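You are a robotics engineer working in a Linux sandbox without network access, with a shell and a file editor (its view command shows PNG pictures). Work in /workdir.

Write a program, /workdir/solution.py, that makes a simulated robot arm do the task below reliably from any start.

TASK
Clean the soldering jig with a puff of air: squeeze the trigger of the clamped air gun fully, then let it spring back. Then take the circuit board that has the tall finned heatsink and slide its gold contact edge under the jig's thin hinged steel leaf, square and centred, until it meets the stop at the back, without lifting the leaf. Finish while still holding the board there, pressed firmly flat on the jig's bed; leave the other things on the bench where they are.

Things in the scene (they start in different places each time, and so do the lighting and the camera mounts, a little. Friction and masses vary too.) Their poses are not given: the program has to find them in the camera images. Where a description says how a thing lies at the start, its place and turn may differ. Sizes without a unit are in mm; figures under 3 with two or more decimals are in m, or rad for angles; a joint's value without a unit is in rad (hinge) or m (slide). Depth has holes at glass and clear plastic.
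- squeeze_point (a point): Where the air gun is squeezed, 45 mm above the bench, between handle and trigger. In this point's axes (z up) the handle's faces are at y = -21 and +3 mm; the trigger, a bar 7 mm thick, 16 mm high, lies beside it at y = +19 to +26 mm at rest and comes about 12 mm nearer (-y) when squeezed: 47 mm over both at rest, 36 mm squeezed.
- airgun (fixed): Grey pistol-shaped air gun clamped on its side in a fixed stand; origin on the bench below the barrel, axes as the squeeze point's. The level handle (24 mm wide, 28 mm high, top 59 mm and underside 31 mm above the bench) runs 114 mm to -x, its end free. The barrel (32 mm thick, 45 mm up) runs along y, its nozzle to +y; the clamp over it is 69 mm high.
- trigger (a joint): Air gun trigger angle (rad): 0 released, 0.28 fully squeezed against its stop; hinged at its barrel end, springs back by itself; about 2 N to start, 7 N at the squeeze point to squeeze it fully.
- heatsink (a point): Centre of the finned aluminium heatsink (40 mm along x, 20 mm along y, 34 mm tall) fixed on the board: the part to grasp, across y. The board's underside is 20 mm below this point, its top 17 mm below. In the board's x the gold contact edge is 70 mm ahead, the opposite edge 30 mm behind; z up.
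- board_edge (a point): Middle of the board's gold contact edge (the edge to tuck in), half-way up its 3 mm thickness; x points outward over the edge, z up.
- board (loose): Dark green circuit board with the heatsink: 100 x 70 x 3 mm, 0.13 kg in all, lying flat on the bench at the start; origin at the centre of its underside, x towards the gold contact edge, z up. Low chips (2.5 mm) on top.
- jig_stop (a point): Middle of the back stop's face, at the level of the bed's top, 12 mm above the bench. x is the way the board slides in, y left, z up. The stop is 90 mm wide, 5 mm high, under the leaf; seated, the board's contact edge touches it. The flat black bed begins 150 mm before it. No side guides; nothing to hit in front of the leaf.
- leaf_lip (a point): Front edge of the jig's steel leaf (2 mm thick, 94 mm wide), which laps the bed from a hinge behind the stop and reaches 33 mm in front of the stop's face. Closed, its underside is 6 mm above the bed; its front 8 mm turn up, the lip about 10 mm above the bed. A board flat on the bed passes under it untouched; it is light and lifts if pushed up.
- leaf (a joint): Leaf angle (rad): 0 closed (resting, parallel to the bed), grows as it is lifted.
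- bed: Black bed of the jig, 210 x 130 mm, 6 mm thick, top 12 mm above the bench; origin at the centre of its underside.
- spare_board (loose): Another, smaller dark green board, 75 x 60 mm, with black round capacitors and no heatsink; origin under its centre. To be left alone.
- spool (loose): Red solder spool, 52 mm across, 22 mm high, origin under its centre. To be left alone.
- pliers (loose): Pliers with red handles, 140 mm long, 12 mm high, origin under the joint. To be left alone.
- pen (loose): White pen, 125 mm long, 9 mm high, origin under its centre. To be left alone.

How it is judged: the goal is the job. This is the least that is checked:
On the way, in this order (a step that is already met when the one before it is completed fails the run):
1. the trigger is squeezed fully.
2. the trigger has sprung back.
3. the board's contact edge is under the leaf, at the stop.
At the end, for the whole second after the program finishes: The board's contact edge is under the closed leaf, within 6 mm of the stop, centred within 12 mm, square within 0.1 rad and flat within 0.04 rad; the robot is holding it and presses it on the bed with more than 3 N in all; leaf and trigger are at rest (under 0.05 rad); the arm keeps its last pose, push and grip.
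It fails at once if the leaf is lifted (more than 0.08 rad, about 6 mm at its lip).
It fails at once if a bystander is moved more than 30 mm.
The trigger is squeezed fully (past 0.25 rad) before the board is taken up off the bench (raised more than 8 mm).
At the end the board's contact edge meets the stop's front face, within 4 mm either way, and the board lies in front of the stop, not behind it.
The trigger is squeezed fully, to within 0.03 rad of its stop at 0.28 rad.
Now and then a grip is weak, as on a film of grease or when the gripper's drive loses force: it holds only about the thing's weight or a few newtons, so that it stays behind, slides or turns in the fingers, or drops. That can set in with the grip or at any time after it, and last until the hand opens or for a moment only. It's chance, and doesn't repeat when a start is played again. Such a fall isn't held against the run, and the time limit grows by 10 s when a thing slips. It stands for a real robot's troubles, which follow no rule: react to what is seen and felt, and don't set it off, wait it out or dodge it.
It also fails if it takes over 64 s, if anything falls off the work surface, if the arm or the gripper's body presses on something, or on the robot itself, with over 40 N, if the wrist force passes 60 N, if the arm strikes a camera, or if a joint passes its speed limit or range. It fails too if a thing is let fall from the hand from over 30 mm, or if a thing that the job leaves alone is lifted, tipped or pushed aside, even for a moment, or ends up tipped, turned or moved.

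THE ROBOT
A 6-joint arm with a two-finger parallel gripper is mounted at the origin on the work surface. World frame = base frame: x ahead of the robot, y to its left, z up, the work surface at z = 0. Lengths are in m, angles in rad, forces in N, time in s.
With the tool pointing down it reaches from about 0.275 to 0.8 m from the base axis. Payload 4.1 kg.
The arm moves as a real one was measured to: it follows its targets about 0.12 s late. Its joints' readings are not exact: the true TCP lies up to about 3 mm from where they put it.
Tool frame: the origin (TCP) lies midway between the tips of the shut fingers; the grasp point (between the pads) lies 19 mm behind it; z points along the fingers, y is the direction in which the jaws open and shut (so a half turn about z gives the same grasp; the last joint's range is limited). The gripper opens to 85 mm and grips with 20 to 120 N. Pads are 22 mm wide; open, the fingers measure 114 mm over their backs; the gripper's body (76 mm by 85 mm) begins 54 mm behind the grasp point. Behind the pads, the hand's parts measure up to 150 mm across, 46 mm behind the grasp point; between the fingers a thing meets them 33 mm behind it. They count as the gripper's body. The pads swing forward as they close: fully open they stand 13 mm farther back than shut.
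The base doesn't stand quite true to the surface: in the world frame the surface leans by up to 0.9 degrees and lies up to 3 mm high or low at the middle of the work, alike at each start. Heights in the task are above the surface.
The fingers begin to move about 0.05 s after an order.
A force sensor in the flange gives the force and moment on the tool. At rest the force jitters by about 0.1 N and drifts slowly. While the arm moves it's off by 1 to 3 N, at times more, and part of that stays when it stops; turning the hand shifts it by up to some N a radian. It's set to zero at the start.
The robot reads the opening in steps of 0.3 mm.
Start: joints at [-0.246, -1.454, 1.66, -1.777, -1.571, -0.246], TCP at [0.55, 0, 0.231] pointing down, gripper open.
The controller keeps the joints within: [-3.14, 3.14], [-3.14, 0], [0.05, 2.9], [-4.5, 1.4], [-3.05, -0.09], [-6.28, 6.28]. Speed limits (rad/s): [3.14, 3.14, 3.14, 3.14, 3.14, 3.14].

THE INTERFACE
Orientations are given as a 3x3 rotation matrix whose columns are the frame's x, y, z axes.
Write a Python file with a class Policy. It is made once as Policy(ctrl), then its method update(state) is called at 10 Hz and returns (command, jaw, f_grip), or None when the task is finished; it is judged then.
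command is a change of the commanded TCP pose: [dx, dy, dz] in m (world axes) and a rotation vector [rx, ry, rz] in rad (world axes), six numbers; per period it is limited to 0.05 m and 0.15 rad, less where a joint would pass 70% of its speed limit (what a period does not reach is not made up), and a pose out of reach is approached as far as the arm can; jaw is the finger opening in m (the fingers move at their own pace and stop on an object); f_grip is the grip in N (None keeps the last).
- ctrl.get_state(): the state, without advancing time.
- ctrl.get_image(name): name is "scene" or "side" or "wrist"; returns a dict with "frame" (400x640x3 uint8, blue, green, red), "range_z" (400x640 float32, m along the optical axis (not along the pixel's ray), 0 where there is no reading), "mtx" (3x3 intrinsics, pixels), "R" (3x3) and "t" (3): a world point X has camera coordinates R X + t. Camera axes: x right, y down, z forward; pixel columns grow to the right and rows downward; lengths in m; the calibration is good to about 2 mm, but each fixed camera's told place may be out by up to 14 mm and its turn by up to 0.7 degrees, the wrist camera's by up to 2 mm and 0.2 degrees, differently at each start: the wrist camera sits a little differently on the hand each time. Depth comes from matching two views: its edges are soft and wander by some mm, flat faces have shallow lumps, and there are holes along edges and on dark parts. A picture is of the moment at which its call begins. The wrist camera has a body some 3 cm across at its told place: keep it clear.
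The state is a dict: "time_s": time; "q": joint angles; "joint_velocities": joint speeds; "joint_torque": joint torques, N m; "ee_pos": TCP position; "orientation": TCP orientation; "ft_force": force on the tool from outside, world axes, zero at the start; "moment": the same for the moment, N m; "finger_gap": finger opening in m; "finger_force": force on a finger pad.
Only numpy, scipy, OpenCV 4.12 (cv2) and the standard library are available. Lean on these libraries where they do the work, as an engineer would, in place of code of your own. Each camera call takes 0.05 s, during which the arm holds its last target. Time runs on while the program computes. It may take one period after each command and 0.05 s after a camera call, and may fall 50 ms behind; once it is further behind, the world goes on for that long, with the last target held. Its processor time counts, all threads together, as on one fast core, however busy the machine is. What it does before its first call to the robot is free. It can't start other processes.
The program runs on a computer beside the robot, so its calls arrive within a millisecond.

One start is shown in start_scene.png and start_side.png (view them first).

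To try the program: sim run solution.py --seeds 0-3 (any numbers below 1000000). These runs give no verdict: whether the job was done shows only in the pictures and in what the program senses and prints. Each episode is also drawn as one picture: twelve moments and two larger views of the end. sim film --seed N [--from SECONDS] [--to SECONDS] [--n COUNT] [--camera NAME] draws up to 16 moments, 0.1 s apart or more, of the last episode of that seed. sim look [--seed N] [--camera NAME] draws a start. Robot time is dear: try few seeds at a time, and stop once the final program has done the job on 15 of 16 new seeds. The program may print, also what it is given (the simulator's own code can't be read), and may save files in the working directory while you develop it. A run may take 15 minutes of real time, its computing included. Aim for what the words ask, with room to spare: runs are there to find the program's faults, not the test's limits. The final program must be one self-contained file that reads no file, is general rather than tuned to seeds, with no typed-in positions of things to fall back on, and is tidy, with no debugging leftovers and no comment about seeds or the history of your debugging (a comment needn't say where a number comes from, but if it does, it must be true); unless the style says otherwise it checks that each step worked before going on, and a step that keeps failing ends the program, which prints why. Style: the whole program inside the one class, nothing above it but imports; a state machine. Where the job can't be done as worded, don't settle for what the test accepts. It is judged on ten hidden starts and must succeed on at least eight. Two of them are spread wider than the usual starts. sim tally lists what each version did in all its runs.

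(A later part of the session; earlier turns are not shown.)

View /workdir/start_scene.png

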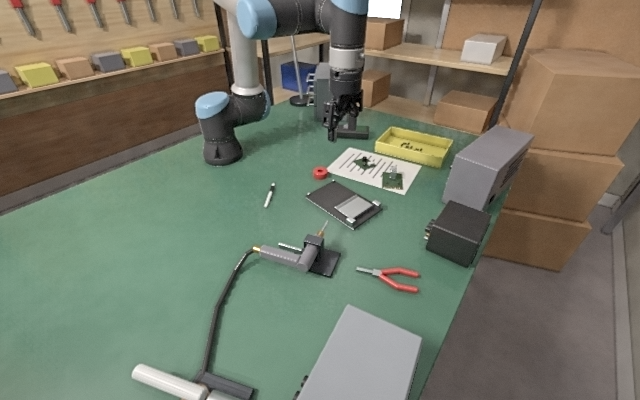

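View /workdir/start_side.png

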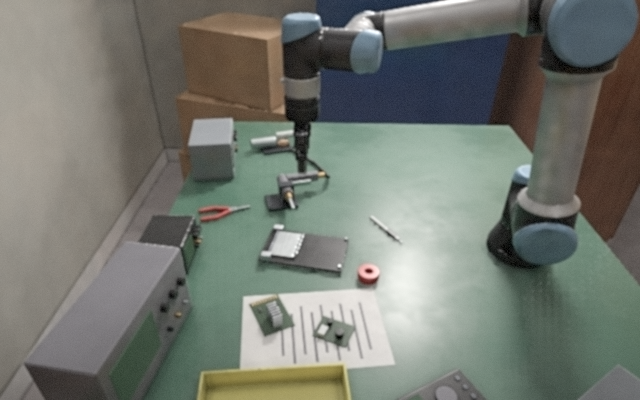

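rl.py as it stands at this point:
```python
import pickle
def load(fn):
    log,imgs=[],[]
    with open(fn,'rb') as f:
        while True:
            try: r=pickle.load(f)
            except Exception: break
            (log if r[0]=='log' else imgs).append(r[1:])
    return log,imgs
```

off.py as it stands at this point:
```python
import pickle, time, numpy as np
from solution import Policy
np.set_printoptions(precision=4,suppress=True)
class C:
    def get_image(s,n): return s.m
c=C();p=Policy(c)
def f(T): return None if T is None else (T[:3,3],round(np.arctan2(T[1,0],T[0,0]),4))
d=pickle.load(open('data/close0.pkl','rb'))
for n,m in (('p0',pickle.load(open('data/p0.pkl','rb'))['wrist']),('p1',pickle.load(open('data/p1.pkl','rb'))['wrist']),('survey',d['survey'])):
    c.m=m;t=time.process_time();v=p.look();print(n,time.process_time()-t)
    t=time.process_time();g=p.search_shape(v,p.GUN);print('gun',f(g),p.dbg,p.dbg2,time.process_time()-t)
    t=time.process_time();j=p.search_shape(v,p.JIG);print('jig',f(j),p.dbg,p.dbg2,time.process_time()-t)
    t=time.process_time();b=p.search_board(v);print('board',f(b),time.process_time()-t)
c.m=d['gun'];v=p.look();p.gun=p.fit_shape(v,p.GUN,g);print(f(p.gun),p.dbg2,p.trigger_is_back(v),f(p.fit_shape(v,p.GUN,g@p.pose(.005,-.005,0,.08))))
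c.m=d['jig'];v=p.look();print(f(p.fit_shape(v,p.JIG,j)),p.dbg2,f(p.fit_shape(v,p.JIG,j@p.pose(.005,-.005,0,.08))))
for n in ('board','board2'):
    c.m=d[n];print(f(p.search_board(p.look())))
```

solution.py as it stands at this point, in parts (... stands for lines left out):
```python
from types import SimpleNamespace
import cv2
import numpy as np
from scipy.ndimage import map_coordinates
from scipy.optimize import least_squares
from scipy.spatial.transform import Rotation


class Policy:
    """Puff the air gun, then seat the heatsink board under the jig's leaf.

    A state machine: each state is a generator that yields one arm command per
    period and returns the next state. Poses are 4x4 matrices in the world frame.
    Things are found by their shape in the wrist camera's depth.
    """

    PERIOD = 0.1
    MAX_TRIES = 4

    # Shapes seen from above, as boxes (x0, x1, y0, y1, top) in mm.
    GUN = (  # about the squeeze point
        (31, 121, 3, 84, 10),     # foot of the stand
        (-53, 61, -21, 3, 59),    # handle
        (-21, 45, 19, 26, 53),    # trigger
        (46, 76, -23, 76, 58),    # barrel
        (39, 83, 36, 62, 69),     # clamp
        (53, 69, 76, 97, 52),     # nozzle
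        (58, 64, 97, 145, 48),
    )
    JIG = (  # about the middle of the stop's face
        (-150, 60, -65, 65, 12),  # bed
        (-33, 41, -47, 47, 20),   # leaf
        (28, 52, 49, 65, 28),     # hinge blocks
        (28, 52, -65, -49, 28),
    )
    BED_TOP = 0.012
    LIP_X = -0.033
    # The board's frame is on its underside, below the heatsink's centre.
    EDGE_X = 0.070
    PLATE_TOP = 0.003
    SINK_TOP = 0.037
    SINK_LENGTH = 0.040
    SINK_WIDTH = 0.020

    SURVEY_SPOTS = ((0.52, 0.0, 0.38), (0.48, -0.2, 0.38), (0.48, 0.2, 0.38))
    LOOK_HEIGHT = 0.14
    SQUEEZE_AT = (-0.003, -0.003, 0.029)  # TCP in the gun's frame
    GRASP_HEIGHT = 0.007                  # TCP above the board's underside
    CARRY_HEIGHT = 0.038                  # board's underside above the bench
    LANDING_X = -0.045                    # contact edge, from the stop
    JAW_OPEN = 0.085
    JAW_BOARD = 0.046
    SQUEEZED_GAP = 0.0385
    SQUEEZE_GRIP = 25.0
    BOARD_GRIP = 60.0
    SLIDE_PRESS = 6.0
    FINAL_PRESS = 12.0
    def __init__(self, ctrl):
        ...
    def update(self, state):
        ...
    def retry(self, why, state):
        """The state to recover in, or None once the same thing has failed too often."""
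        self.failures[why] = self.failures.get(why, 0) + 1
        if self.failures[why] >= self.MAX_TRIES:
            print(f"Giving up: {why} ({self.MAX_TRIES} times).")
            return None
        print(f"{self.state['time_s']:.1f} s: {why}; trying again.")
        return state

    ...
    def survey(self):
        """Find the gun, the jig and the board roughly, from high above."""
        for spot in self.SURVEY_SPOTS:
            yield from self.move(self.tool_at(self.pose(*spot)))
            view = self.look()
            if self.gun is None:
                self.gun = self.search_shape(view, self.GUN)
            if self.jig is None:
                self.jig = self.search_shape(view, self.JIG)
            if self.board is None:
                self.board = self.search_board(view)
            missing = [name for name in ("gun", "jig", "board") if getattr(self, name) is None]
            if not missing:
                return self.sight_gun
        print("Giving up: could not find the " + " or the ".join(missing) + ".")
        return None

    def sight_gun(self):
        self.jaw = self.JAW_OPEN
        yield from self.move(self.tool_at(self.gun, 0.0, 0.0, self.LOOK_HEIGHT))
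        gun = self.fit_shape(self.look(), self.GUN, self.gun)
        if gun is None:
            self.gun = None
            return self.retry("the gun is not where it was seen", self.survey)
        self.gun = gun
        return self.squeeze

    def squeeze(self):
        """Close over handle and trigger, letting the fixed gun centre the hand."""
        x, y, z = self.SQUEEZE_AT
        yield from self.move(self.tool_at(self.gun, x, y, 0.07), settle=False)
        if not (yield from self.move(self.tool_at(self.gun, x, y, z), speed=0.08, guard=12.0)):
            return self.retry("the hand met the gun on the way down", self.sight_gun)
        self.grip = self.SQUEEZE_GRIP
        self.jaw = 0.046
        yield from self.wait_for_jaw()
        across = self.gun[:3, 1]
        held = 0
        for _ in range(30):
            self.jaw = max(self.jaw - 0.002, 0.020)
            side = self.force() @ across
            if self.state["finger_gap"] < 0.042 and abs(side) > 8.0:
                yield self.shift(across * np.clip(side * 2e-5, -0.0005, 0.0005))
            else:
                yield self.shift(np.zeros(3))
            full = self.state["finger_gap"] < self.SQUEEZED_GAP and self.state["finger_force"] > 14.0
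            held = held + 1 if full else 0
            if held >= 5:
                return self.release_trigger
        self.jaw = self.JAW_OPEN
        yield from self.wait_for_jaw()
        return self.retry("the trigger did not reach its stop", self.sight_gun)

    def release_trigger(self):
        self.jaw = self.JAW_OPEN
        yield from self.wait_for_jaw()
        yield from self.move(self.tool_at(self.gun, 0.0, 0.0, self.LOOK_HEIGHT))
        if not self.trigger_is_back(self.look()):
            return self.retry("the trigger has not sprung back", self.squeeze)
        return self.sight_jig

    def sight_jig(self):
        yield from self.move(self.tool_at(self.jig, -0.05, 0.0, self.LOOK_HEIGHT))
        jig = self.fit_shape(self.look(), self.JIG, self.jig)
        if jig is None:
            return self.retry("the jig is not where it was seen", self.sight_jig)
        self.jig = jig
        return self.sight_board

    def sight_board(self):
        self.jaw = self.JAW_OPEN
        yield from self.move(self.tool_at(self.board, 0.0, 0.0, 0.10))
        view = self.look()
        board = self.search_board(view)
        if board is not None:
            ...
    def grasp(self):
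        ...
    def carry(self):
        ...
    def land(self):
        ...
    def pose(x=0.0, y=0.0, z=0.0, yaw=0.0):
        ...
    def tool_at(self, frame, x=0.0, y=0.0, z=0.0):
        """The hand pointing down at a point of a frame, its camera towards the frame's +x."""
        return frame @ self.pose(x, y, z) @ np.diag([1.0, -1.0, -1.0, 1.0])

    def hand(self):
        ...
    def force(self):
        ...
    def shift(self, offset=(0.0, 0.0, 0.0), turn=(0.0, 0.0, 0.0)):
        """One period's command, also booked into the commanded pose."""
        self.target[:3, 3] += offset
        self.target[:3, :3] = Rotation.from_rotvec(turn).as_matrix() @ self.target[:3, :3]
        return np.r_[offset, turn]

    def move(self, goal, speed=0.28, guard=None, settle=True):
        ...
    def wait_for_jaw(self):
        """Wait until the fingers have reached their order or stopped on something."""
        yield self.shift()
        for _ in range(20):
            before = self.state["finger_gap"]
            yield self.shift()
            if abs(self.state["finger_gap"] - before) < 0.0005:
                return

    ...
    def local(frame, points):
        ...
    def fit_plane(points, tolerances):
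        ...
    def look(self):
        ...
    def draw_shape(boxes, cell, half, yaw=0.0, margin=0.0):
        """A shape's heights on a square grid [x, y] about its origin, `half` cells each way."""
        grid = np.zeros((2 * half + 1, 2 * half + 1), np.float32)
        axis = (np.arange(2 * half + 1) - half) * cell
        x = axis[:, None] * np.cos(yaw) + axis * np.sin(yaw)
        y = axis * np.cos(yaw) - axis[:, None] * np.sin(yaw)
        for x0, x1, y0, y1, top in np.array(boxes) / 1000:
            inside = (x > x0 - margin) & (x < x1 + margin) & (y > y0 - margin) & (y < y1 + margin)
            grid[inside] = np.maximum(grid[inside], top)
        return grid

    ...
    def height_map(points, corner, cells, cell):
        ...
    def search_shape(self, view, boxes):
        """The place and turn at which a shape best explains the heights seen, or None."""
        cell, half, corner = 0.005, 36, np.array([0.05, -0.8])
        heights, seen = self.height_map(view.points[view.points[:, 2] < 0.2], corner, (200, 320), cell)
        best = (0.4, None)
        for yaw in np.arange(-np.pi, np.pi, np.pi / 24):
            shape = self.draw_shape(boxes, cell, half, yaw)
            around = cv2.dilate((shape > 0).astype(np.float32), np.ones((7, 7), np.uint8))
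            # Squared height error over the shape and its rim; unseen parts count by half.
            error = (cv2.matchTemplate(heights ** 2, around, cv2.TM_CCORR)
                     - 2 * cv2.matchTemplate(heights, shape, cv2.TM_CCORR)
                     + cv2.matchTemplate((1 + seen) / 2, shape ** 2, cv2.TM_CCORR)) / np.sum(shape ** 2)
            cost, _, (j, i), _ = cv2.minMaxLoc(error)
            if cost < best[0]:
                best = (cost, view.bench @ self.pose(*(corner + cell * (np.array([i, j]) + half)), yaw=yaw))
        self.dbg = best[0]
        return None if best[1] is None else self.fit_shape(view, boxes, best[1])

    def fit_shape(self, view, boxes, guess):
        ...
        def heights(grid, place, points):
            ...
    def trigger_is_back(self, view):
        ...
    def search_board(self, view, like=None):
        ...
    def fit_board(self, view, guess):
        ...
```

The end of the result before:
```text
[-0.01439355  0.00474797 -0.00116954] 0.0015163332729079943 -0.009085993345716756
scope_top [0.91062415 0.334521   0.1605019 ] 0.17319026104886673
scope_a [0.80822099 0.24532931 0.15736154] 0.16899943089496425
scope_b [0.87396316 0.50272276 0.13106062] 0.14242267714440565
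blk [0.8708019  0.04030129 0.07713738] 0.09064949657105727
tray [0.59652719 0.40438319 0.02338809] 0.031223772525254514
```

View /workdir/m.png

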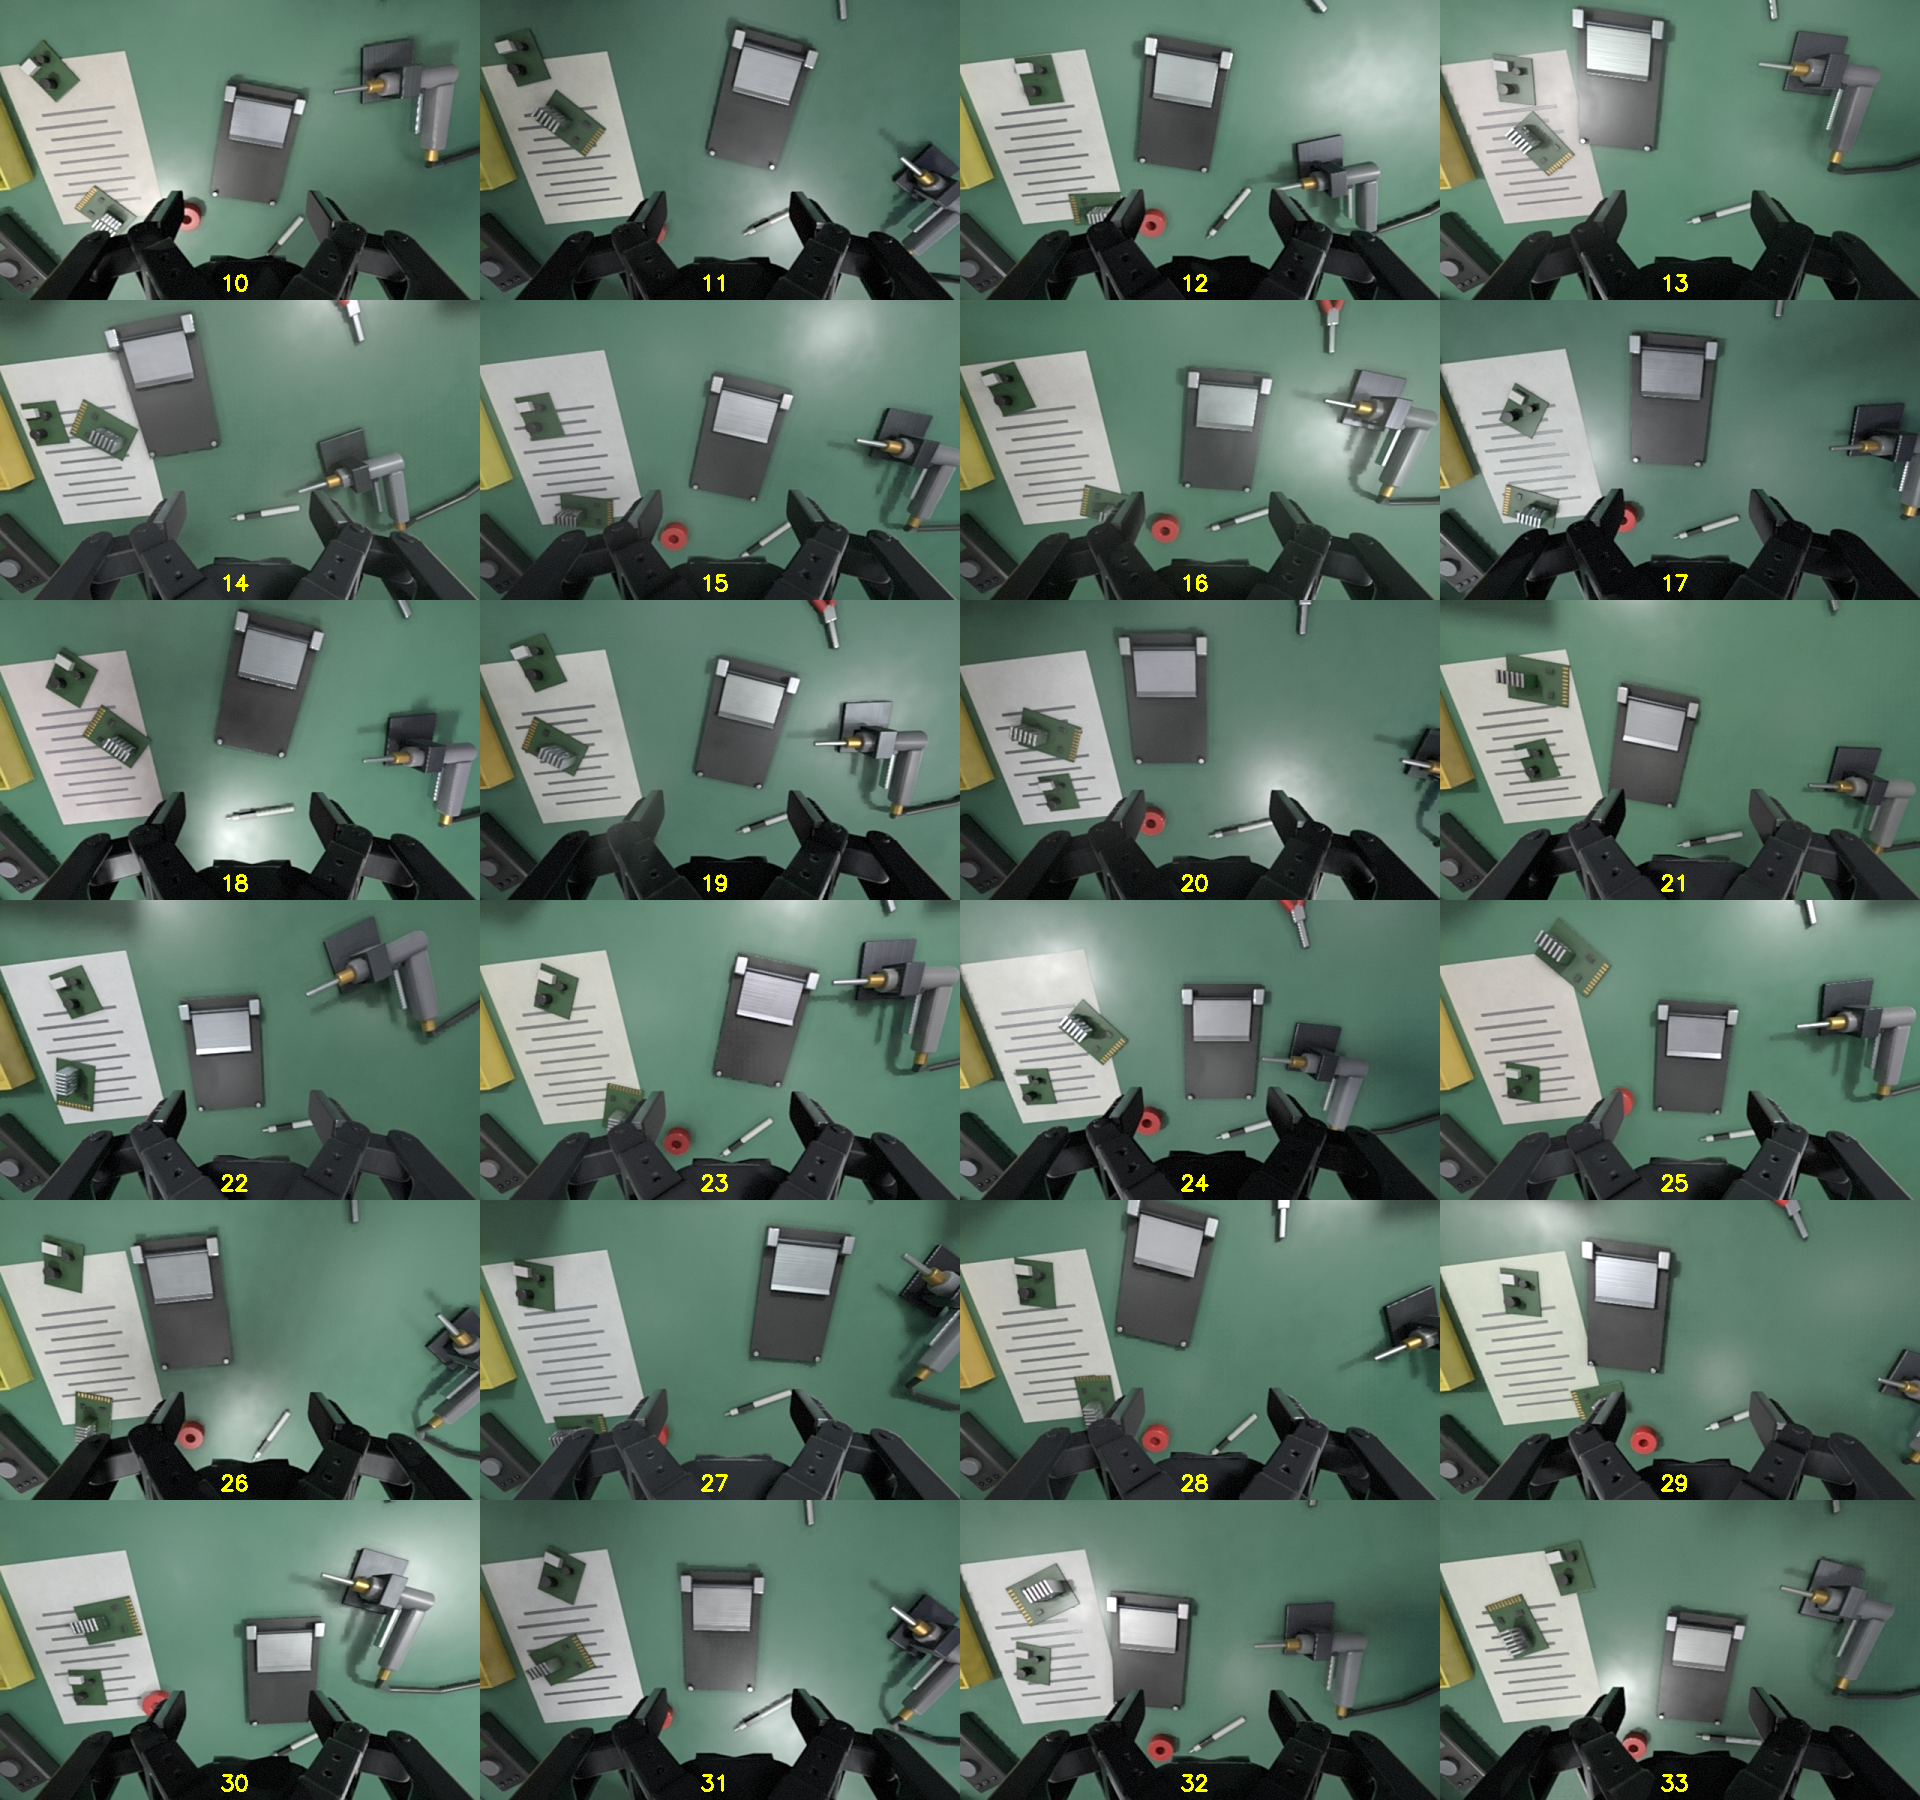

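```bash
cd /workdir; cat > solution.py <<'E'
from types import SimpleNamespace

import cv2
import numpy as np
from scipy.ndimage import map_coordinates
from scipy.optimize import least_squares
from scipy.spatial.transform import Rotation


class Policy:
    """Puff the air gun, then seat the heatsink board under the jig's leaf.

    A state machine: each state is a generator that yields one arm command per
    period and returns the next state, or None to finish.

        survey > sight_gun > squeeze > release_trigger > sight_jig > sight_board
        > grasp > lift > carry > land > slide > press

    After a slip: put_down > let_go > sight_board. Things are found by their shape
    in the wrist camera's depth. Poses are 4x4 matrices in the world frame.
    """

    PERIOD = 0.1
    MAX_TRIES = 4

    # Shapes seen from above, as boxes (x0, x1, y0, y1, top) in mm.
    GUN = (                       # about the point of the bench below the squeeze point
        (31, 121, 3, 84, 10),     # foot of the stand
        (-53, 61, -21, 3, 59),    # handle
        (-21, 45, 19, 26, 53),    # trigger
        (46, 76, -23, 76, 58),    # barrel
        (39, 83, 36, 62, 69),     # clamp
        (53, 69, 76, 97, 52),     # nozzle
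        (58, 64, 97, 145, 48),
    )
    JIG = (                       # about the point of the bench below the middle of the stop's face
        (-150, 60, -65, 65, 12),  # bed
        (-33, 41, -47, 47, 20),   # leaf
        (28, 52, 49, 65, 28),     # hinge blocks
        (28, 52, -65, -49, 28),
    )
    BED_TOP = 0.012
    LEAF_TOP = 0.020
    LIP_X = -0.033

    # The board's frame is on its underside, below the heatsink's centre.
    EDGE_X = 0.070
    BACK_X = -0.030
    HALF_WIDTH = 0.035
    PLATE_TOP = 0.003
    SINK_TOP = 0.037
    SINK_SIZE = (0.040, 0.020)

    SURVEY_SPOTS = ((0.48, 0.0, 0.42), (0.50, 0.2, 0.36), (0.50, -0.2, 0.36), (0.40, 0.1, 0.36))
    LOOK_HEIGHT = 0.13
    SQUEEZE_AT = (-0.003, -0.003, 0.029)  # TCP in the gun's frame: midway over the squeezed trigger
    GRASP_AT = (0.005, 0.0, 0.007)        # TCP in the board's frame: near the centre of mass
    LANDING_X = -0.047                    # the contact edge lands this far from the stop

    JAW_OPEN = 0.085
    JAW_BOARD = 0.046
    SQUEEZE_GRIP = 25.0
    BOARD_GRIP = 60.0
    SLIDE_PRESS = 6.0
    FINAL_PRESS = 14.0
    STOP_FELT = 8.0
    FINAL_PUSH = 4.5
    YIELD_DOWN = 1.5e-5                   # m per period and N of force error
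    YIELD_SIDEWAYS = 3e-5

    def __init__(self, ctrl):
        self.ctrl = ctrl
        self.state = None
        self.target = None                # the commanded TCP pose
        self.jaw = self.JAW_OPEN
        self.grip = self.SQUEEZE_GRIP
        self.force_zero = np.zeros(3)
        self.rays = None
        self.bench = self.gun = self.jig = self.board = None
        self.in_hand = None               # the board's pose in the tool frame
        self.obstacles = None             # (x, y, height) of what stands on the bench
        self.route = None
        self.puffed = False
        self.failures = {}
        self.running = self.survey()

    def update(self, state):
        self.state = state
        if self.target is None:
            self.target = self.hand()
        while self.running is not None:
            try:
                return next(self.running), self.jaw, self.grip
            except StopIteration as finished:
                self.running = finished.value() if finished.value else None
        return None

    def retry(self, why, state):
        """The state to recover in, or None once the same thing has failed too often."""
        self.failures[why] = self.failures.get(why, 0) + 1
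        if self.failures[why] >= self.MAX_TRIES:
            print(f"Giving up: {why} ({self.MAX_TRIES} times).")
            return None
        print(f"{self.state['time_s']:.1f} s: {why}; trying again.")
        return state

    # ------------------------------------------------------------------ states

    def survey(self):
        """From high above, find roughly whichever of gun, jig and board is not known."""
        for spot in self.SURVEY_SPOTS:
            yield from self.move(self.tool_at(self.pose(*spot)))
            view = self.look()
            if self.gun is None:
                self.gun = self.search_shape(view, self.GUN)
            if self.jig is None:
                self.jig = self.search_shape(view, self.JIG)
            if self.board is None:
                self.board = self.search_board(view)
                if self.board is not None:
                    self.obstacles = self.map_obstacles(view)
            missing = [name for name in ("gun", "jig", "board") if getattr(self, name) is None]
            if not missing:
                return self.sight_jig if self.puffed else self.sight_gun
        print("Giving up: could not find the " + " or the ".join(missing) + ".")
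        return None

    def sight_gun(self):
        self.jaw = self.JAW_OPEN
        yield from self.move(self.tool_at(self.gun, z=self.LOOK_HEIGHT))
        self.gun = self.fit_shape(self.look(), self.GUN, self.gun, min_share=0.8)
        if self.gun is None:
            return self.retry("the gun is not where it was seen", self.survey)
        return self.squeeze

    def squeeze(self):
        """Close over handle and trigger, letting the fixed gun centre the hand."""
        x, y, z = self.SQUEEZE_AT
        yield from self.move(self.tool_at(self.gun, x, y, 0.07))
        if not (yield from self.descend(self.tool_at(self.gun, x, y, z))):
            return self.retry("the hand met the gun on the way down", self.sight_gun)
        self.jaw, self.grip = 0.046, self.SQUEEZE_GRIP
        yield from self.wait_for_jaw()
        across = self.gun[:3, 1]
        periods_at_stop = 0
        for _ in range(30):
            side = self.force() @ across
            excess = side - np.clip(side, -2.0, 9.0)  # what the trigger's spring does not explain
            if abs(excess) < 5.0:
                self.jaw = max(self.jaw - 0.002, 0.020)
            yield self.shift(across * excess * self.YIELD_SIDEWAYS)
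            on_trigger = self.state["finger_force"] + self.force() @ across / 2
            at_stop = self.state["finger_gap"] < 0.0375 and on_trigger > 15.0
            periods_at_stop = periods_at_stop + 1 if at_stop else 0
            if periods_at_stop >= 4:
                return self.release_trigger
        self.jaw = self.JAW_OPEN
        yield from self.wait_for_jaw()
        return self.retry("the trigger did not reach its stop", self.sight_gun)

    def release_trigger(self):
        self.jaw = self.JAW_OPEN
        yield from self.wait_for_jaw()
        yield from self.move(self.tool_at(self.gun, z=self.LOOK_HEIGHT))
        if not self.trigger_is_back(self.look()):
            return self.retry("the trigger has not sprung back", self.sight_gun)
        self.puffed = True
        return self.sight_jig

    def sight_jig(self):
        yield from self.move(self.tool_at(self.jig, x=-0.05, z=self.LOOK_HEIGHT))
        self.jig = self.fit_shape(self.look(), self.JIG, self.jig, min_share=0.5)
        if self.jig is None:
            return self.retry("the jig is not where it was seen", self.survey)
        return self.sight_board

    def sight_board(self):
        """Measure the board from straight above it, moving over it first if need be."""
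        self.jaw = self.JAW_OPEN
        for _ in range(3):
            above = self.on_bench(self.board)
            yield from self.move(self.tool_at(above, z=self.LOOK_HEIGHT))
            self.board = self.search_board(self.look())
            if self.board is None:
                return self.retry("the board is not where it was expected", self.survey)
            offset = np.linalg.inv(above) @ self.board
            if np.hypot(*offset[:2, 3]) < 0.03 and abs(self.yaw(offset)) < 0.5:
                return self.grasp
        return self.retry("the board's pose does not settle", self.sight_board)

    def grasp(self):
        x, y, z = self.GRASP_AT
        self.jaw = self.JAW_BOARD
        yield from self.move(self.tool_at(self.board, x, y, 0.05))
        if not (yield from self.descend(self.tool_at(self.board, x, y, z))):
            return self.retry("the hand met something on the way to the heatsink", self.let_go)
        self.force_zero = self.state["ft_force"]
        self.jaw, self.grip = 0.0, self.BOARD_GRIP
        yield from self.wait_for_jaw()
        # The jaws square the heatsink; where it sits between them is measured.
        self.in_hand = np.linalg.inv(self.tool_at(np.eye(4), x, y, z))
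        seen = self.see_in_hand()
        if seen is None or not self.gripping():
            return self.retry("the heatsink is not firmly between the fingers", self.let_go)
        self.in_hand[:3, 3] = seen[:3, 3]
        if not self.in_lane(self.hand() @ self.in_hand):
            return self.lift
        if not (yield from self.lower()):
            return self.retry("the board cannot be pressed on the bed", self.let_go)
        return self.slide

    def lift(self):
        """Raise the board to carrying height, first drawing it out if it lies under the leaf."""
        corners = self.local(self.jig, self.corners(self.target @ self.in_hand))
        if self.reaches_under_leaf(self.target @ self.in_hand):
            goal = self.target.copy()
            goal[:3, 3] -= self.jig[:3, 0] * (corners[:, 0].max() - self.LIP_X + 0.004)
            if not (yield from self.descend(goal, speed=0.025)) or self.slipped(self.see_in_hand()):
                return self.retry("the board does not come out from under the leaf", self.let_go)
        start = self.on_bench(self.target @ self.in_hand)
        self.route = self.plan_route(start)
        yield from self.move(self.holding_at(start, z=self.route.height), speed=0.06)
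        if self.slipped(self.see_in_hand()):
            return self.retry("the board slipped on lifting", self.put_down)
        return self.carry

    def carry(self):
        """Take the board over the bed; stop early only if it is falling out of the hand."""
        def losing_it(period):
            if not self.between_fingers():
                return True
            if period % 3:
                return False
            seen = self.see_in_hand()
            return seen is None or self.room_below(self.hand() @ seen) < 0.006

        goal = self.holding_at(self.jig, x=self.LANDING_X - self.EDGE_X, z=self.route.height)
        if not (yield from self.move(goal, speed=0.16, bow=self.route.bow, stop_if=losing_it)):
            return self.retry("the board slipped on the way", self.put_down)
        return self.land

    def land(self):
        self.force_zero = self.state["ft_force"]
        touched = yield from self.lower()
        if not touched or self.slipped(self.see_in_hand()):
            return self.retry("the board slipped over the bed", self.let_go)
        if not self.in_lane(self.hand() @ self.in_hand):
            return self.retry("the board did not land flat on the bed", self.let_go)
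        return self.slide

    def slide(self):
        """Slide the board, pressed lightly on the bed, until the stop is felt."""
        ahead, left, up = self.jig[:3, :3].T
        for period in range(80):
            place = np.linalg.inv(self.jig) @ self.target @ self.in_hand
            edge = place[0, 3] + self.EDGE_X
            if -self.force() @ ahead > self.STOP_FELT:
                if edge > -0.004:
                    return self.press
                yield from self.yield_to_rest()
                return self.retry("the board is blocked before the stop", self.let_go)
            if edge > 0.005 or (period % 4 == 3 and self.slipped(self.see_in_hand())):
                break
            advance = np.clip(-0.003 - edge, 0.0004, 0.003) if self.force() @ up > 2.0 else 0.0
            yield self.shift(ahead * advance - left * np.clip(place[1, 3], -0.001, 0.001)
                             + self.press_step(self.SLIDE_PRESS),
                             -up * np.clip(self.yaw(place), -0.01, 0.01))
        yield from self.yield_to_rest()
        return self.retry("the board slipped on the bed or met no stop", self.let_go)

    def press(self):
        """Press firmly on the bed and lightly on the stop, and check the result."""
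        ahead, _, up = self.jig[:3, :3].T
        steady = 0
        for _ in range(25):
            excess = -self.force() @ ahead - self.FINAL_PUSH
            yield self.shift(self.press_step(self.FINAL_PRESS) - ahead * excess * self.YIELD_SIDEWAYS)
            settled = abs(self.force() @ up - self.FINAL_PRESS) < 2.0 and abs(excess) < 2.0
            steady = steady + 1 if settled else 0
            if steady >= 3:
                break
        fault = self.seating_fault() if steady >= 3 else "the pressing force does not hold"
        if fault is None:
            print(f"Done: the board is at the stop, pressed with {self.force() @ up:.0f} N.")
            return None
        yield from self.yield_to_rest()
        return self.retry(fault, self.let_go)

    def put_down(self):
        """Lower a slipping board on to whatever is below it."""
        yield from self.wait_for_arm()
        self.force_zero = self.state["ft_force"]
        yield from self.lower()
        return self.let_go

    def let_go(self):
        """Open and back straight off, to look at the board afresh."""
        self.board = self.hand() @ np.linalg.inv(self.tool_at(np.eye(4), *self.GRASP_AT))
        self.jaw = self.JAW_BOARD
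        yield from self.wait_for_jaw()
        yield from self.move(self.target @ self.pose(z=-0.06), speed=0.15)
        return self.sight_board

    # ------------------------------------------------------------------ checks

    def between_fingers(self):
        return abs(self.state["finger_gap"] - self.SINK_SIZE[1]) < 0.004

    def gripping(self):
        return self.between_fingers() and self.state["finger_force"] > self.BOARD_GRIP / 2

    def slipped(self, seen):
        """Whether the grip has gone or the board, as seen in the tool frame, has moved in it."""
        if seen is None or not self.gripping():
            return True
        change = np.linalg.inv(self.in_hand) @ seen
        return np.linalg.norm(change[:3, 3]) > 0.0025 or self.tilt(change) > 0.03

    def in_lane(self, board):
        """Whether the board lies flat on the bed, in line with the stop."""
        place = np.linalg.inv(self.jig) @ board
        return (self.LANDING_X - 0.015 < place[0, 3] + self.EDGE_X < 0.004 and abs(place[1, 3]) < 0.006
                and abs(place[2, 3] - self.BED_TOP) < 0.0035
                and abs(self.yaw(place)) < 0.07 and self.tilt(place) < 0.03)

    def reaches_under_leaf(self, board):
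        x, y = np.meshgrid(np.linspace(self.BACK_X, self.EDGE_X, 21),
                           np.linspace(-self.HALF_WIDTH, self.HALF_WIDTH, 15))
        underside = np.c_[x.ravel(), y.ravel(), np.zeros(x.size)] @ board[:3, :3].T + board[:3, 3]
        points = self.local(self.jig, underside)
        return np.any(self.over_leaf(points) & (np.abs(points[:, 2] - self.BED_TOP - 0.001) < 0.005))

    def trigger_is_back(self, view):
        x, y, z = self.local(self.gun, view).T
        bar = y[(np.abs(x + 0.008) < 0.008) & (y > 0.007) & (y < 0.034) & (np.abs(z - 0.051) < 0.006)]
        return len(bar) > 10 and np.median(bar) > 0.020

    def seating_fault(self):
        """What the camera finds wrong with the seated board, or None."""
        view = self.look()
        board = self.fit_board(self.board_points(view), self.hand() @ self.in_hand)
        if board is None or self.slipped(np.linalg.inv(self.hand()) @ board):
            return "the board slipped under the press"
        if not self.in_lane(board) or abs(self.local(self.jig, board[:3, 3])[0] + self.EDGE_X) > 0.003:
            return "the board is not seated at the stop"
        x, y, z = self.local(self.jig, view).T
        leaf = z[(np.abs(x + 0.015) < 0.008) & (np.abs(y) < 0.04)]
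        if len(leaf) and np.median(leaf) > self.LEAF_TOP + 0.003:
            return "the leaf is not closed"
        return None

    # ------------------------------------------------------------------ motion

    def hand(self):
        hand = np.eye(4)
        hand[:3, :3], hand[:3, 3] = self.state["orientation"], self.state["ee_pos"]
        return hand

    def force(self):
        return self.state["ft_force"] - self.force_zero

    def shift(self, offset=(0.0, 0.0, 0.0), turn=(0.0, 0.0, 0.0)):
        """One period's command, also booked into the commanded pose."""
        self.target[:3, 3] += offset
        self.target[:3, :3] = Rotation.from_rotvec(turn).as_matrix() @ self.target[:3, :3]
        return np.r_[offset, turn]

    def way_to(self, goal):
        """Offset and turn from the commanded pose to a goal, the long way if that unwinds the wrist."""
        turn = Rotation.from_matrix(goal[:3, :3] @ self.target[:3, :3].T).as_rotvec()
        angle = np.linalg.norm(turn)
        if angle > 1.5 and abs(self.state["q"][5] - turn[2]) > 4.5:
            turn *= 1 - 2 * np.pi / angle
        return goal[:3, 3] - self.target[:3, 3], turn

    def move(self, goal, speed=0.28, bow=(0.0, 0.0, 0.0), stop_if=None):
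        """Move through free space to a pose, `bow` off the straight line half-way; False if stopped."""
        for _ in range(3):
            offset, turn = self.way_to(goal)
            length = np.hypot(np.linalg.norm(offset), 2.5 * np.linalg.norm(bow))
            duration = max(np.hypot(length / speed, np.linalg.norm(turn) / 0.95), 0.3)
            phase = np.linspace(0, 1, int(np.ceil(duration / self.PERIOD)) + 1)
            done = phase ** 2 * (3 - 2 * phase)
            steps = np.r_[np.diff(np.c_[done, 4 * done * (1 - done)], axis=0), np.zeros((2, 2))]
            for period, (along, aside) in enumerate(steps):
                yield self.shift(offset * along + np.asarray(bow) * aside, turn * along)
                if stop_if and stop_if(period):
                    yield from self.yield_to_rest()
                    return False
            yield from self.wait_for_arm()
            miss = np.linalg.inv(self.target) @ self.hand()
            if np.linalg.norm(miss[:3, 3]) < 0.0015 and Rotation.from_matrix(miss[:3, :3]).magnitude() < 0.006:
                break
            self.target, bow = self.hand(), np.zeros(3)  # the controller cut a command short
        return True

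    def descend(self, goal, speed=0.06):
        """Move slowly to a pose; False if something was felt on the way."""
        self.force_zero = self.state["ft_force"]
        return (yield from self.move(goal, speed, stop_if=lambda _: np.linalg.norm(self.force()) > 10.0))

    def lower(self):
        """Lower the held board until it touches down; False if it is lost or nothing is felt."""
        up = self.bench[:3, 2]
        room = np.inf
        for _ in range(70):
            if not self.between_fingers():
                return False
            if self.force() @ up > (3.0 if room < 0.005 else 6.0):
                return True
            if room > 0.003:
                seen = self.see_in_hand()
                if seen is None:  # then it hangs no lower than from the fingertips
                    seen = self.in_hand @ self.pose(z=-0.03)
                room = self.room_below(self.target @ seen)
            step = np.clip(0.6 * (room - 0.0025), 0.0003, 0.008)
            room -= step
            if room < -0.012:
                return False
            yield self.shift(-up * step)
        return False

    def press_step(self, force):
        up = self.jig[:3, 2]
        return up * np.clip((self.force() @ up - force) * self.YIELD_DOWN, -0.0003, 0.0003)

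    def yield_to_rest(self):
        """Command the place the hand is at, which stops it and eases any push."""
        yield self.shift(np.clip(self.state["ee_pos"] - self.target[:3, 3], -0.025, 0.025))

    def wait_for_arm(self):
        for _ in range(8):
            if np.abs(self.state["joint_velocities"]).max() < 0.01:
                return
            yield self.shift()

    def wait_for_jaw(self):
        """Wait until the fingers have reached their order or stopped on something."""
        yield self.shift()
        for _ in range(20):
            before = self.state["finger_gap"]
            yield self.shift()
            if abs(self.state["finger_gap"] - before) < 0.0005:
                return

    # ---------------------------------------------------------------- geometry

    @staticmethod
    def pose(x=0.0, y=0.0, z=0.0, yaw=0.0):
        c, s = np.cos(yaw), np.sin(yaw)
        return np.array([[c, -s, 0, x], [s, c, 0, y], [0, 0, 1, z], [0, 0, 0, 1.0]])

    @staticmethod
    def local(frame, points):
        return (points - frame[:3, 3]) @ frame[:3, :3]

    @staticmethod
    def yaw(frame):
        return np.arctan2(frame[1, 0], frame[0, 0])

    @staticmethod
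    def tilt(frame):
        return np.arctan2(np.hypot(*frame[:2, 2]), frame[2, 2])

    def on_bench(self, frame, keep_height=False):
        """A frame laid level with the bench, and on it unless its height is kept."""
        place = np.linalg.inv(self.bench) @ frame
        return self.bench @ self.pose(*place[:3 if keep_height else 2, 3], yaw=self.yaw(place))

    def tool_at(self, frame, x=0.0, y=0.0, z=0.0):
        """The hand pointing down at a point of a frame, its camera towards the frame's +x."""
        return frame @ self.pose(x, y, z) @ np.diag([1.0, -1.0, -1.0, 1.0])

    def holding_at(self, frame, x=0.0, z=0.0):
        """The hand's pose that puts the held board at a point of a frame."""
        return frame @ self.pose(x, 0.0, z) @ np.linalg.inv(self.in_hand)

    def corners(self, board):
        corners = [(x, y, 0.0) for x in (self.BACK_X, self.EDGE_X) for y in (-self.HALF_WIDTH, self.HALF_WIDTH)]
        return corners @ board[:3, :3].T + board[:3, 3]

    def under_board(self, points, margin):
        """Which points, given in the board's frame, lie within its outline."""
        return ((points[:, 0] > self.BACK_X - margin) & (points[:, 0] < self.EDGE_X + margin)
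                & (np.abs(points[:, 1]) < self.HALF_WIDTH + margin))

    def over_leaf(self, points):
        """Which points, given in the jig's frame, lie within the leaf's outline or just outside."""
        return (points[:, 0] > self.LIP_X - 0.003) & (points[:, 0] < 0.045) & (np.abs(points[:, 1]) < 0.051)

    def room_below(self, board):
        """How far the board can go down before it meets the bench or what stands on it."""
        points = self.local(np.linalg.inv(self.bench) @ board, self.obstacles)
        gaps = -points[self.under_board(points, 0.002), 2]
        return np.min(np.r_[gaps, self.local(self.bench, self.corners(board))[:, 2]])

    def plan_route(self, start):
        """The bow that takes the board over the fewest things, should it drop, and a height to clear them."""
        to_bench = np.linalg.inv(self.bench)
        goal = self.jig @ self.pose(self.LANDING_X - self.EDGE_X)
        turn = self.way_to(goal @ np.linalg.inv(self.in_hand))[1][2]
        start, goal = to_bench @ start, to_bench @ goal
        offset = goal[:3, 3] - start[:3, 3]
        aside = np.array([-offset[1], offset[0], 0.0])
        x, y, z = self.local(to_bench @ self.jig, self.obstacles).T
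        not_bed = (np.abs(x + 0.045) > 0.112) | (np.abs(y) > 0.072) | (z > self.BED_TOP + 0.005)
        routes = []
        for share in np.linspace(-0.4, 0.4, 9):
            cost, tallest = 6 * abs(share), self.LEAF_TOP
            for done in np.linspace(0, 1, 16):
                place = start[:3, 3] + offset * done + aside * share * 4 * done * (1 - done)
                frame = self.pose(*place, yaw=self.yaw(start) + turn * done)
                under = self.under_board(self.local(frame, self.obstacles), 0.012)
                cost += min(np.sum(under & not_bed) / 10, 1.0) + 100 * (np.hypot(*place[:2]) < 0.3)
                tallest = np.max(self.obstacles[under, 2], initial=tallest)
            routes.append(SimpleNamespace(cost=cost + 100 * tallest, height=tallest + 0.018,
                                          bow=self.bench[:3, :3] @ aside * share))
        return min(routes, key=lambda route: route.cost)

    # -------------------------------------------------------------- perception

    def look(self):
        """The wrist camera's points in the world frame, less the hand's own; refits the bench."""
        image = self.ctrl.get_image("wrist")
        depth = cv2.medianBlur(image["range_z"], 3)
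        if self.rays is None:
            rows, columns = np.indices(depth.shape)
            self.rays = np.dstack([columns, rows, np.ones_like(rows)]) @ np.linalg.inv(image["mtx"]).T
        # Depth smears across edges: keep only the pixels on faces turned to the camera.
        step = cv2.morphologyEx(depth, cv2.MORPH_GRADIENT, np.ones((3, 3), np.uint8))
        keep = (depth > 0) & (step < 0.002 + 5 * depth / image["mtx"][0, 0])
        points = (self.rays[keep] * depth[keep, None] - image["t"]) @ image["R"]
        x, y, z = self.local(self.hand(), points).T
        fingers = (np.abs(x) < 0.015) & (np.abs(y) > self.state["finger_gap"] / 2 - 0.002) & (z < 0.002)
        points = points[~fingers & (z > -0.038)]
        low = points[::23][np.abs(points[::23, 2]) < 0.02]
        if len(low) > 500:
            self.bench = self.fit_plane(low, np.percentile(low[:, 2], 30), (0.007, 0.004, 0.002, 0.0015))[0]
        return points

    @staticmethod
    def fit_plane(points, height, tolerances):
        """A frame on the plane z(x, y) through the points near a height, and the share of them on it."""
        design = np.c_[points[:, :2], np.ones(len(points))]
        plane = np.array([0.0, 0.0, height])
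        for tolerance in tolerances:
            near = np.abs(points[:, 2] - design @ plane) < tolerance
            plane = np.linalg.lstsq(design[near], points[near, 2], rcond=None)[0]
        frame = np.eye(4)
        frame[:3, :3] = Rotation.from_rotvec([np.arctan(plane[1]), -np.arctan(plane[0]), 0]).as_matrix()
        frame[2, 3] = plane[2]
        return frame, near.mean()

    @staticmethod
    def draw_shape(boxes, cell, half, yaw=0.0):
        """A shape's heights on a square grid [x, y] about its origin, `half` cells each way."""
        grid = np.zeros((2 * half + 1, 2 * half + 1), np.float32)
        axis = (np.arange(2 * half + 1) - half) * cell
        x = axis[:, None] * np.cos(yaw) + axis * np.sin(yaw)
        y = axis * np.cos(yaw) - axis[:, None] * np.sin(yaw)
        for x0, x1, y0, y1, top in (np.array(boxes) + (-0.1, 0.1, -0.1, 0.1, 0)) / 1000:
            inside = (x > x0) & (x < x1) & (y > y0) & (y < y1)
            grid[inside] = np.maximum(grid[inside], top)
        return grid

    def height_map(self, points, cell):
        """Points binned on a grid [x, y] over the bench: the top of each cell, and each point's cell."""
        corner, size = np.array([0.0, -0.85]), np.array([1.05, 1.7])
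        cells = np.round(size / cell).astype(int)
        index = tuple(np.clip(np.round((points[:, :2] - corner) / cell).astype(int), 0, cells - 1).T)
        top = np.full(cells, -1.0, np.float32)
        np.maximum.at(top, index, points[:, 2].astype(np.float32))
        return SimpleNamespace(top=np.maximum(top, 0), seen=top > -1, index=index, corner=corner)

    def map_obstacles(self, view):
        """The tops of everything standing on the bench, but for the board."""
        cell = 0.004
        x, y, _ = self.local(self.board, view).T
        own = (np.abs(x - 0.02) < 0.056) & (np.abs(y) < 0.041) | (np.hypot(x, y) < 0.032)
        grid = self.height_map(self.local(self.bench, view[~own]), cell)
        top = cv2.medianBlur(grid.top, 3)
        return np.c_[grid.corner + cell * np.argwhere(top > 0.006), top[top > 0.006]]

    def search_shape(self, view, boxes):
        """The place and turn at which a shape best explains the heights seen, or None."""
        cell, half = 0.005, 36
        grid = self.height_map(self.local(self.bench, view), cell)
        weight = (1 + grid.seen.astype(np.float32)) / 2
        best = (0.4, None)
        for yaw in np.arange(-np.pi, np.pi, np.pi / 24):
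            shape = self.draw_shape(boxes, cell, half, yaw)
            around = cv2.dilate((shape > 0).astype(np.float32), np.ones((7, 7), np.uint8))
            # Squared height error over the shape and its rim; unseen parts count by half.
            error = (cv2.matchTemplate(grid.top ** 2, around, cv2.TM_CCORR)
                     - 2 * cv2.matchTemplate(grid.top, shape, cv2.TM_CCORR)
                     + cv2.matchTemplate(weight, shape ** 2, cv2.TM_CCORR)) / np.sum(shape ** 2)
            cost, _, (j, i), _ = cv2.minMaxLoc(error)
            if cost < best[0]:
                best = (cost, self.bench @ self.pose(*(grid.corner + cell * (np.array([i, j]) + half)), yaw=yaw))
        return None if best[1] is None else self.fit_shape(view, boxes, best[1], min_share=0.4)

    def fit_shape(self, view, boxes, guess, min_share):
        """Refine the pose of a shape on the bench; None if too few of the points over it agree."""
        cell, half = 0.001, 190
        shape = self.draw_shape(boxes, cell, half)
        start = self.on_bench(guess)

        def heights(grid, fit, points):
            place = self.pose(fit[0], fit[1], yaw=fit[2])
            return map_coordinates(grid, self.local(place, points)[:, :2].T / cell + half, order=1)

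        fit = np.zeros(3)
        points = self.local(start, view)
        points = points[heights(cv2.dilate(shape, np.ones((25, 25), np.uint8)), fit, points) > 0]
        if len(points) < 500:
            return None
        points = points[::len(points) // 8000 + 1]
        for blur, scale in ((4.0, 0.006), (1.2, 0.002)):
            soft = cv2.GaussianBlur(shape, (0, 0), blur)
            fit = least_squares(lambda trial: heights(soft, trial, points) - points[:, 2], fit, jac="3-point",
                                loss="soft_l1", f_scale=scale, x_scale=(0.001, 0.001, 0.01),
                                max_nfev=15, ftol=1e-4).x
        expected = heights(shape, fit, points)
        agree = np.abs(expected - points[:, 2])[expected > 0] < 0.005
        if agree.size < 300 or agree.mean() < min_share:
            return None
        return start @ self.pose(fit[0], fit[1], yaw=fit[2])

    def board_points(self, view):
        """The view without the leaf, which may cover the board."""
        if self.jig is None:
            return view
        points = self.local(self.jig, view)
        return view[~(self.over_leaf(points) & (np.abs(points[:, 2] - self.LEAF_TOP - 0.001) < 0.0045))]

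    def search_board(self, view):
        """The board, by its heatsink: a tall block of the right size, its plate reaching on ahead."""
        view = self.board_points(view)
        points = self.local(self.bench, view)
        tall = points[(points[:, 2] > 0.031) & (points[:, 2] < 0.085)]
        grid = self.height_map(tall, 0.003)
        count, labels = cv2.connectedComponents(cv2.dilate(grid.seen.astype(np.uint8), np.ones((2, 2), np.uint8)))
        labels = labels[grid.index]
        best = (0.0016, None)
        for label in range(1, count):
            block = tall[labels == label]
            if len(block) < 40:
                continue
            top = np.percentile(block[:, 2], 75)
            centre, size, degrees = cv2.minAreaRect(block[block[:, 2] > top - 0.012, :2].astype(np.float32))
            if np.abs(np.sort(size)[::-1] - self.SINK_SIZE).max() > 0.009:
                continue
            axis = np.radians(degrees + (90 if size[1] > size[0] else 0))
            guess = self.bench @ self.pose(*centre, top - self.SINK_TOP, axis)
            either_way = self.fit_board(view, guess, reach=-self.BACK_X)
            if either_way is None:
                continue
            either_way = self.level_if_flat(either_way, 0.06)
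            for board in (either_way, either_way @ self.pose(yaw=np.pi)):
                x, y, z = self.local(board, view).T
                errors = np.abs(z - self.PLATE_TOP)[(x > 0.034) & (x < 0.064) & (np.abs(y) < 0.028)]
                error = np.minimum(errors, self.PLATE_TOP).mean() if len(errors) > 50 else 0.0015
                if error < best[0]:
                    best = (error, board)
        board = None if best[1] is None else self.fit_board(view, best[1])
        return None if board is None else self.level_if_flat(board, 0.025)

    def level_if_flat(self, board, limit):
        """The board taken as parallel to the bench if it is nearly so, about its heatsink's top."""
        if self.tilt(np.linalg.inv(self.bench) @ board) > limit:
            return board
        return self.on_bench(board @ self.pose(z=self.SINK_TOP), keep_height=True) @ self.pose(z=-self.SINK_TOP)

    def fit_board(self, view, guess, reach=EDGE_X):
        """Refine the board's tilt and height by its plate and its place by its heatsink; None if unseen."""
        board = guess
        view = view[self.under_board(self.local(guess, view), 0.025)]
        for tolerances in ((0.012, 0.005, 0.002), (0.003, 0.0015, 0.001)):
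            points = self.local(board, view)
            x, y, z = points.T
            beside_sink = (np.abs(x) > 0.025) | (np.abs(y) > 0.015)
            plate = points[self.under_board(points, -0.004) & (x < reach - 0.004) & beside_sink
                           & (z > -0.03) & (z < 0.022)]
            if len(plate) < 60:
                return None
            surface, share = self.fit_plane(plate, np.median(plate[:, 2]), tolerances)
            board = board @ surface @ self.pose(z=-self.PLATE_TOP)
            points = self.local(board, view)
            x, y, z = points.T
            sink = points[(np.abs(x) < 0.04) & (np.abs(y) < 0.018) & (np.abs(z - self.SINK_TOP + 0.002) < 0.005)]
            if len(sink) < 30:
                return None
            low, high = np.percentile(sink[:, :2], (1, 99), axis=0)
            board = board @ self.pose(*(low + high) / 2)
        return board if share > 0.5 else None

    def see_in_hand(self):
        """The board's pose in the tool frame as the camera sees it now, or None."""
        board = self.fit_board(self.board_points(self.look()), self.hand() @ self.in_hand)
        return None if board is None else np.linalg.inv(self.hand()) @ board
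E
cat > off.py <<'E'
import pickle, time, numpy as np
from solution import Policy
from rl import load
from scipy.spatial.transform import Rotation as Ro
np.set_printoptions(precision=4,suppress=True)
class C:
    def get_image(s,n): return s.m
c=C();p=Policy(c)
def f(T): return None if T is None else (T[:3,3]*1e3,Ro.from_matrix(T[:3,:3]).as_euler('xyz'))
log,imgs=load('data/good0.pkl')
for st,n,m,d in imgs:
    c.m=m;p.state=st;t=time.process_time();v=p.look();print(n,f(p.bench))
    if n=='survey':
        p.gun=p.search_shape(v,p.GUN);p.jig=p.search_shape(v,p.JIG);p.board=p.search_board(v);p.obstacles=p.map_obstacles(v)
        print(f(p.gun),f(p.jig),f(p.board),len(p.obstacles),sep='\n')
    if n=='sight_gun': p.gun=p.fit_shape(v,p.GUN,p.gun,.8);print(f(p.gun))
    if n=='release_trigger': print(p.trigger_is_back(v))
    if n=='sight_jig': p.jig=p.fit_shape(v,p.JIG,p.jig,.8);print(f(p.jig),f(p.search_board(v)))
    if n=='sight_board': p.board=p.search_board(v);print(f(p.board))
    if n=='grasp':
        p.in_hand=np.linalg.inv(p.tool_at(np.eye(4),0,0,.007)); s=p.see_in_hand();print(f(np.linalg.inv(p.in_hand)@s)); p.in_hand[:3,3]=s[:3,3]
        p.target=p.hand();print(p.plan_route(p.on_bench(p.board)))
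    if n in('carry','land'):
        s=p.see_in_hand();B=p.hand()@s;print(f(np.linalg.inv(p.in_hand)@s),p.slipped(s),'room',p.room_below(B),p.in_lane(B),p.reaches_under_leaf(B),p.seating_fault(),f(np.linalg.inv(p.jig)@B))
    print('   t',time.process_time()-t)
E
python3 off.py
```

```text
survey (array([0.    , 0.    , 7.2618]), array([0.0118, 0.0102, 0.0001]))
(array([ 535.3362, -333.588 ,   -2.162 ]), array([ 0.0115,  0.0106, -0.0349]))
(array([528.7888,  65.7747,   2.6322]), array([ 0.0089,  0.0129, -0.2516]))
(array([580.6968, 300.0963,   4.6561]), array([-0.0107,  0.0114, -1.615 ]))
4114
   t 1.693887228
sight_gun (array([0.    , 0.    , 8.6988]), array([0.011 , 0.0083, 0.    ]))
(array([ 538.3036, -334.2699,    0.5471]), array([ 0.0107,  0.0087, -0.038 ]))
   t 0.4603340170000001
release_trigger (array([0.    , 0.    , 8.7671]), array([0.0112, 0.0083, 0.    ]))
True
   t 0.09595405599999962
sight_jig (array([0.    , 0.    , 6.7961]), array([0.0126, 0.0099, 0.0001]))
(array([529.935 ,  63.9782,   2.3508]), array([ 0.0099,  0.0127, -0.246 ])) (array([581.0438, 298.2555,   4.5429]), array([-0.0101,  0.0125, -1.5877]))
   t 0.523718659
sight_board (array([0.    , 0.    , 6.3588]), array([0.009 , 0.0086, 0.    ]))
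(array([580.5029, 300.6678,   3.8444]), array([-0.0089,  0.0087, -1.6025]))
   t 0.2541538830000003
grasp (array([0.    , 0.    , 7.8178]), array([0.008 , 0.0103, 0.    ]))
(array([ 0.2171, -1.1351, -0.4188]), array([ 0.002 , -0.0026, -0.    ]))
namespace(cost=np.float64(9.456382985413075), height=np.float64(0.03956382985413075), bow=array([-0.0208,  0.0164,  0.0003]))
   t 0.3036852589999999
carry (array([0.    , 0.    , 7.2855]), array([0.008 , 0.0096, 0.    ]))
(array([-0.2335,  0.1062,  0.0203]), array([ 0.0026, -0.0012, -0.    ])) False room 0.03744824989997068 False False the board is not seated at the stop (array([ -9.8564, 241.6728,  36.8814]), array([ 0.0043, -0.0046, -1.3564]))
   t 0.3839444270000003
carry (array([0.    , 0.    , 6.3403]), array([0.0132, 0.0094, 0.0001]))
(array([ 0.0118, -0.0762,  0.0796]), array([ 0.0026, -0.0013, -0.    ])) False room 0.024891915414108418 False False the board is not seated at the stop (array([-114.9005,   -1.0304,   37.8229]), array([ 0.0031, -0.0008, -0.0003]))
   t 0.4180667180000004
land (array([0.    , 0.    , 6.6196]), array([0.014 , 0.0103, 0.0001]))
(array([ 0.1137, -0.1222,  0.0962]), array([ 0.0006, -0.001 , -0.    ])) False room -0.0012275960490691056 True False the board is not seated at the stop (array([-114.4033,   -1.0817,   11.6194]), array([ 0.0011, -0.0018, -0.    ]))
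   t 0.4287111399999999
land (array([0.    , 0.    , 7.2309]), array([0.014 , 0.0108, 0.0001]))
(array([-0.197 , -0.1115,  0.153 ]), array([-0.0013, -0.0017,  0.    ])) False room -0.01049725815351037 True True None (array([-69.2873,  -0.9205,  11.9632]), array([-0.0008,  0.0005,  0.0002]))
   t 0.3826675789999996
```

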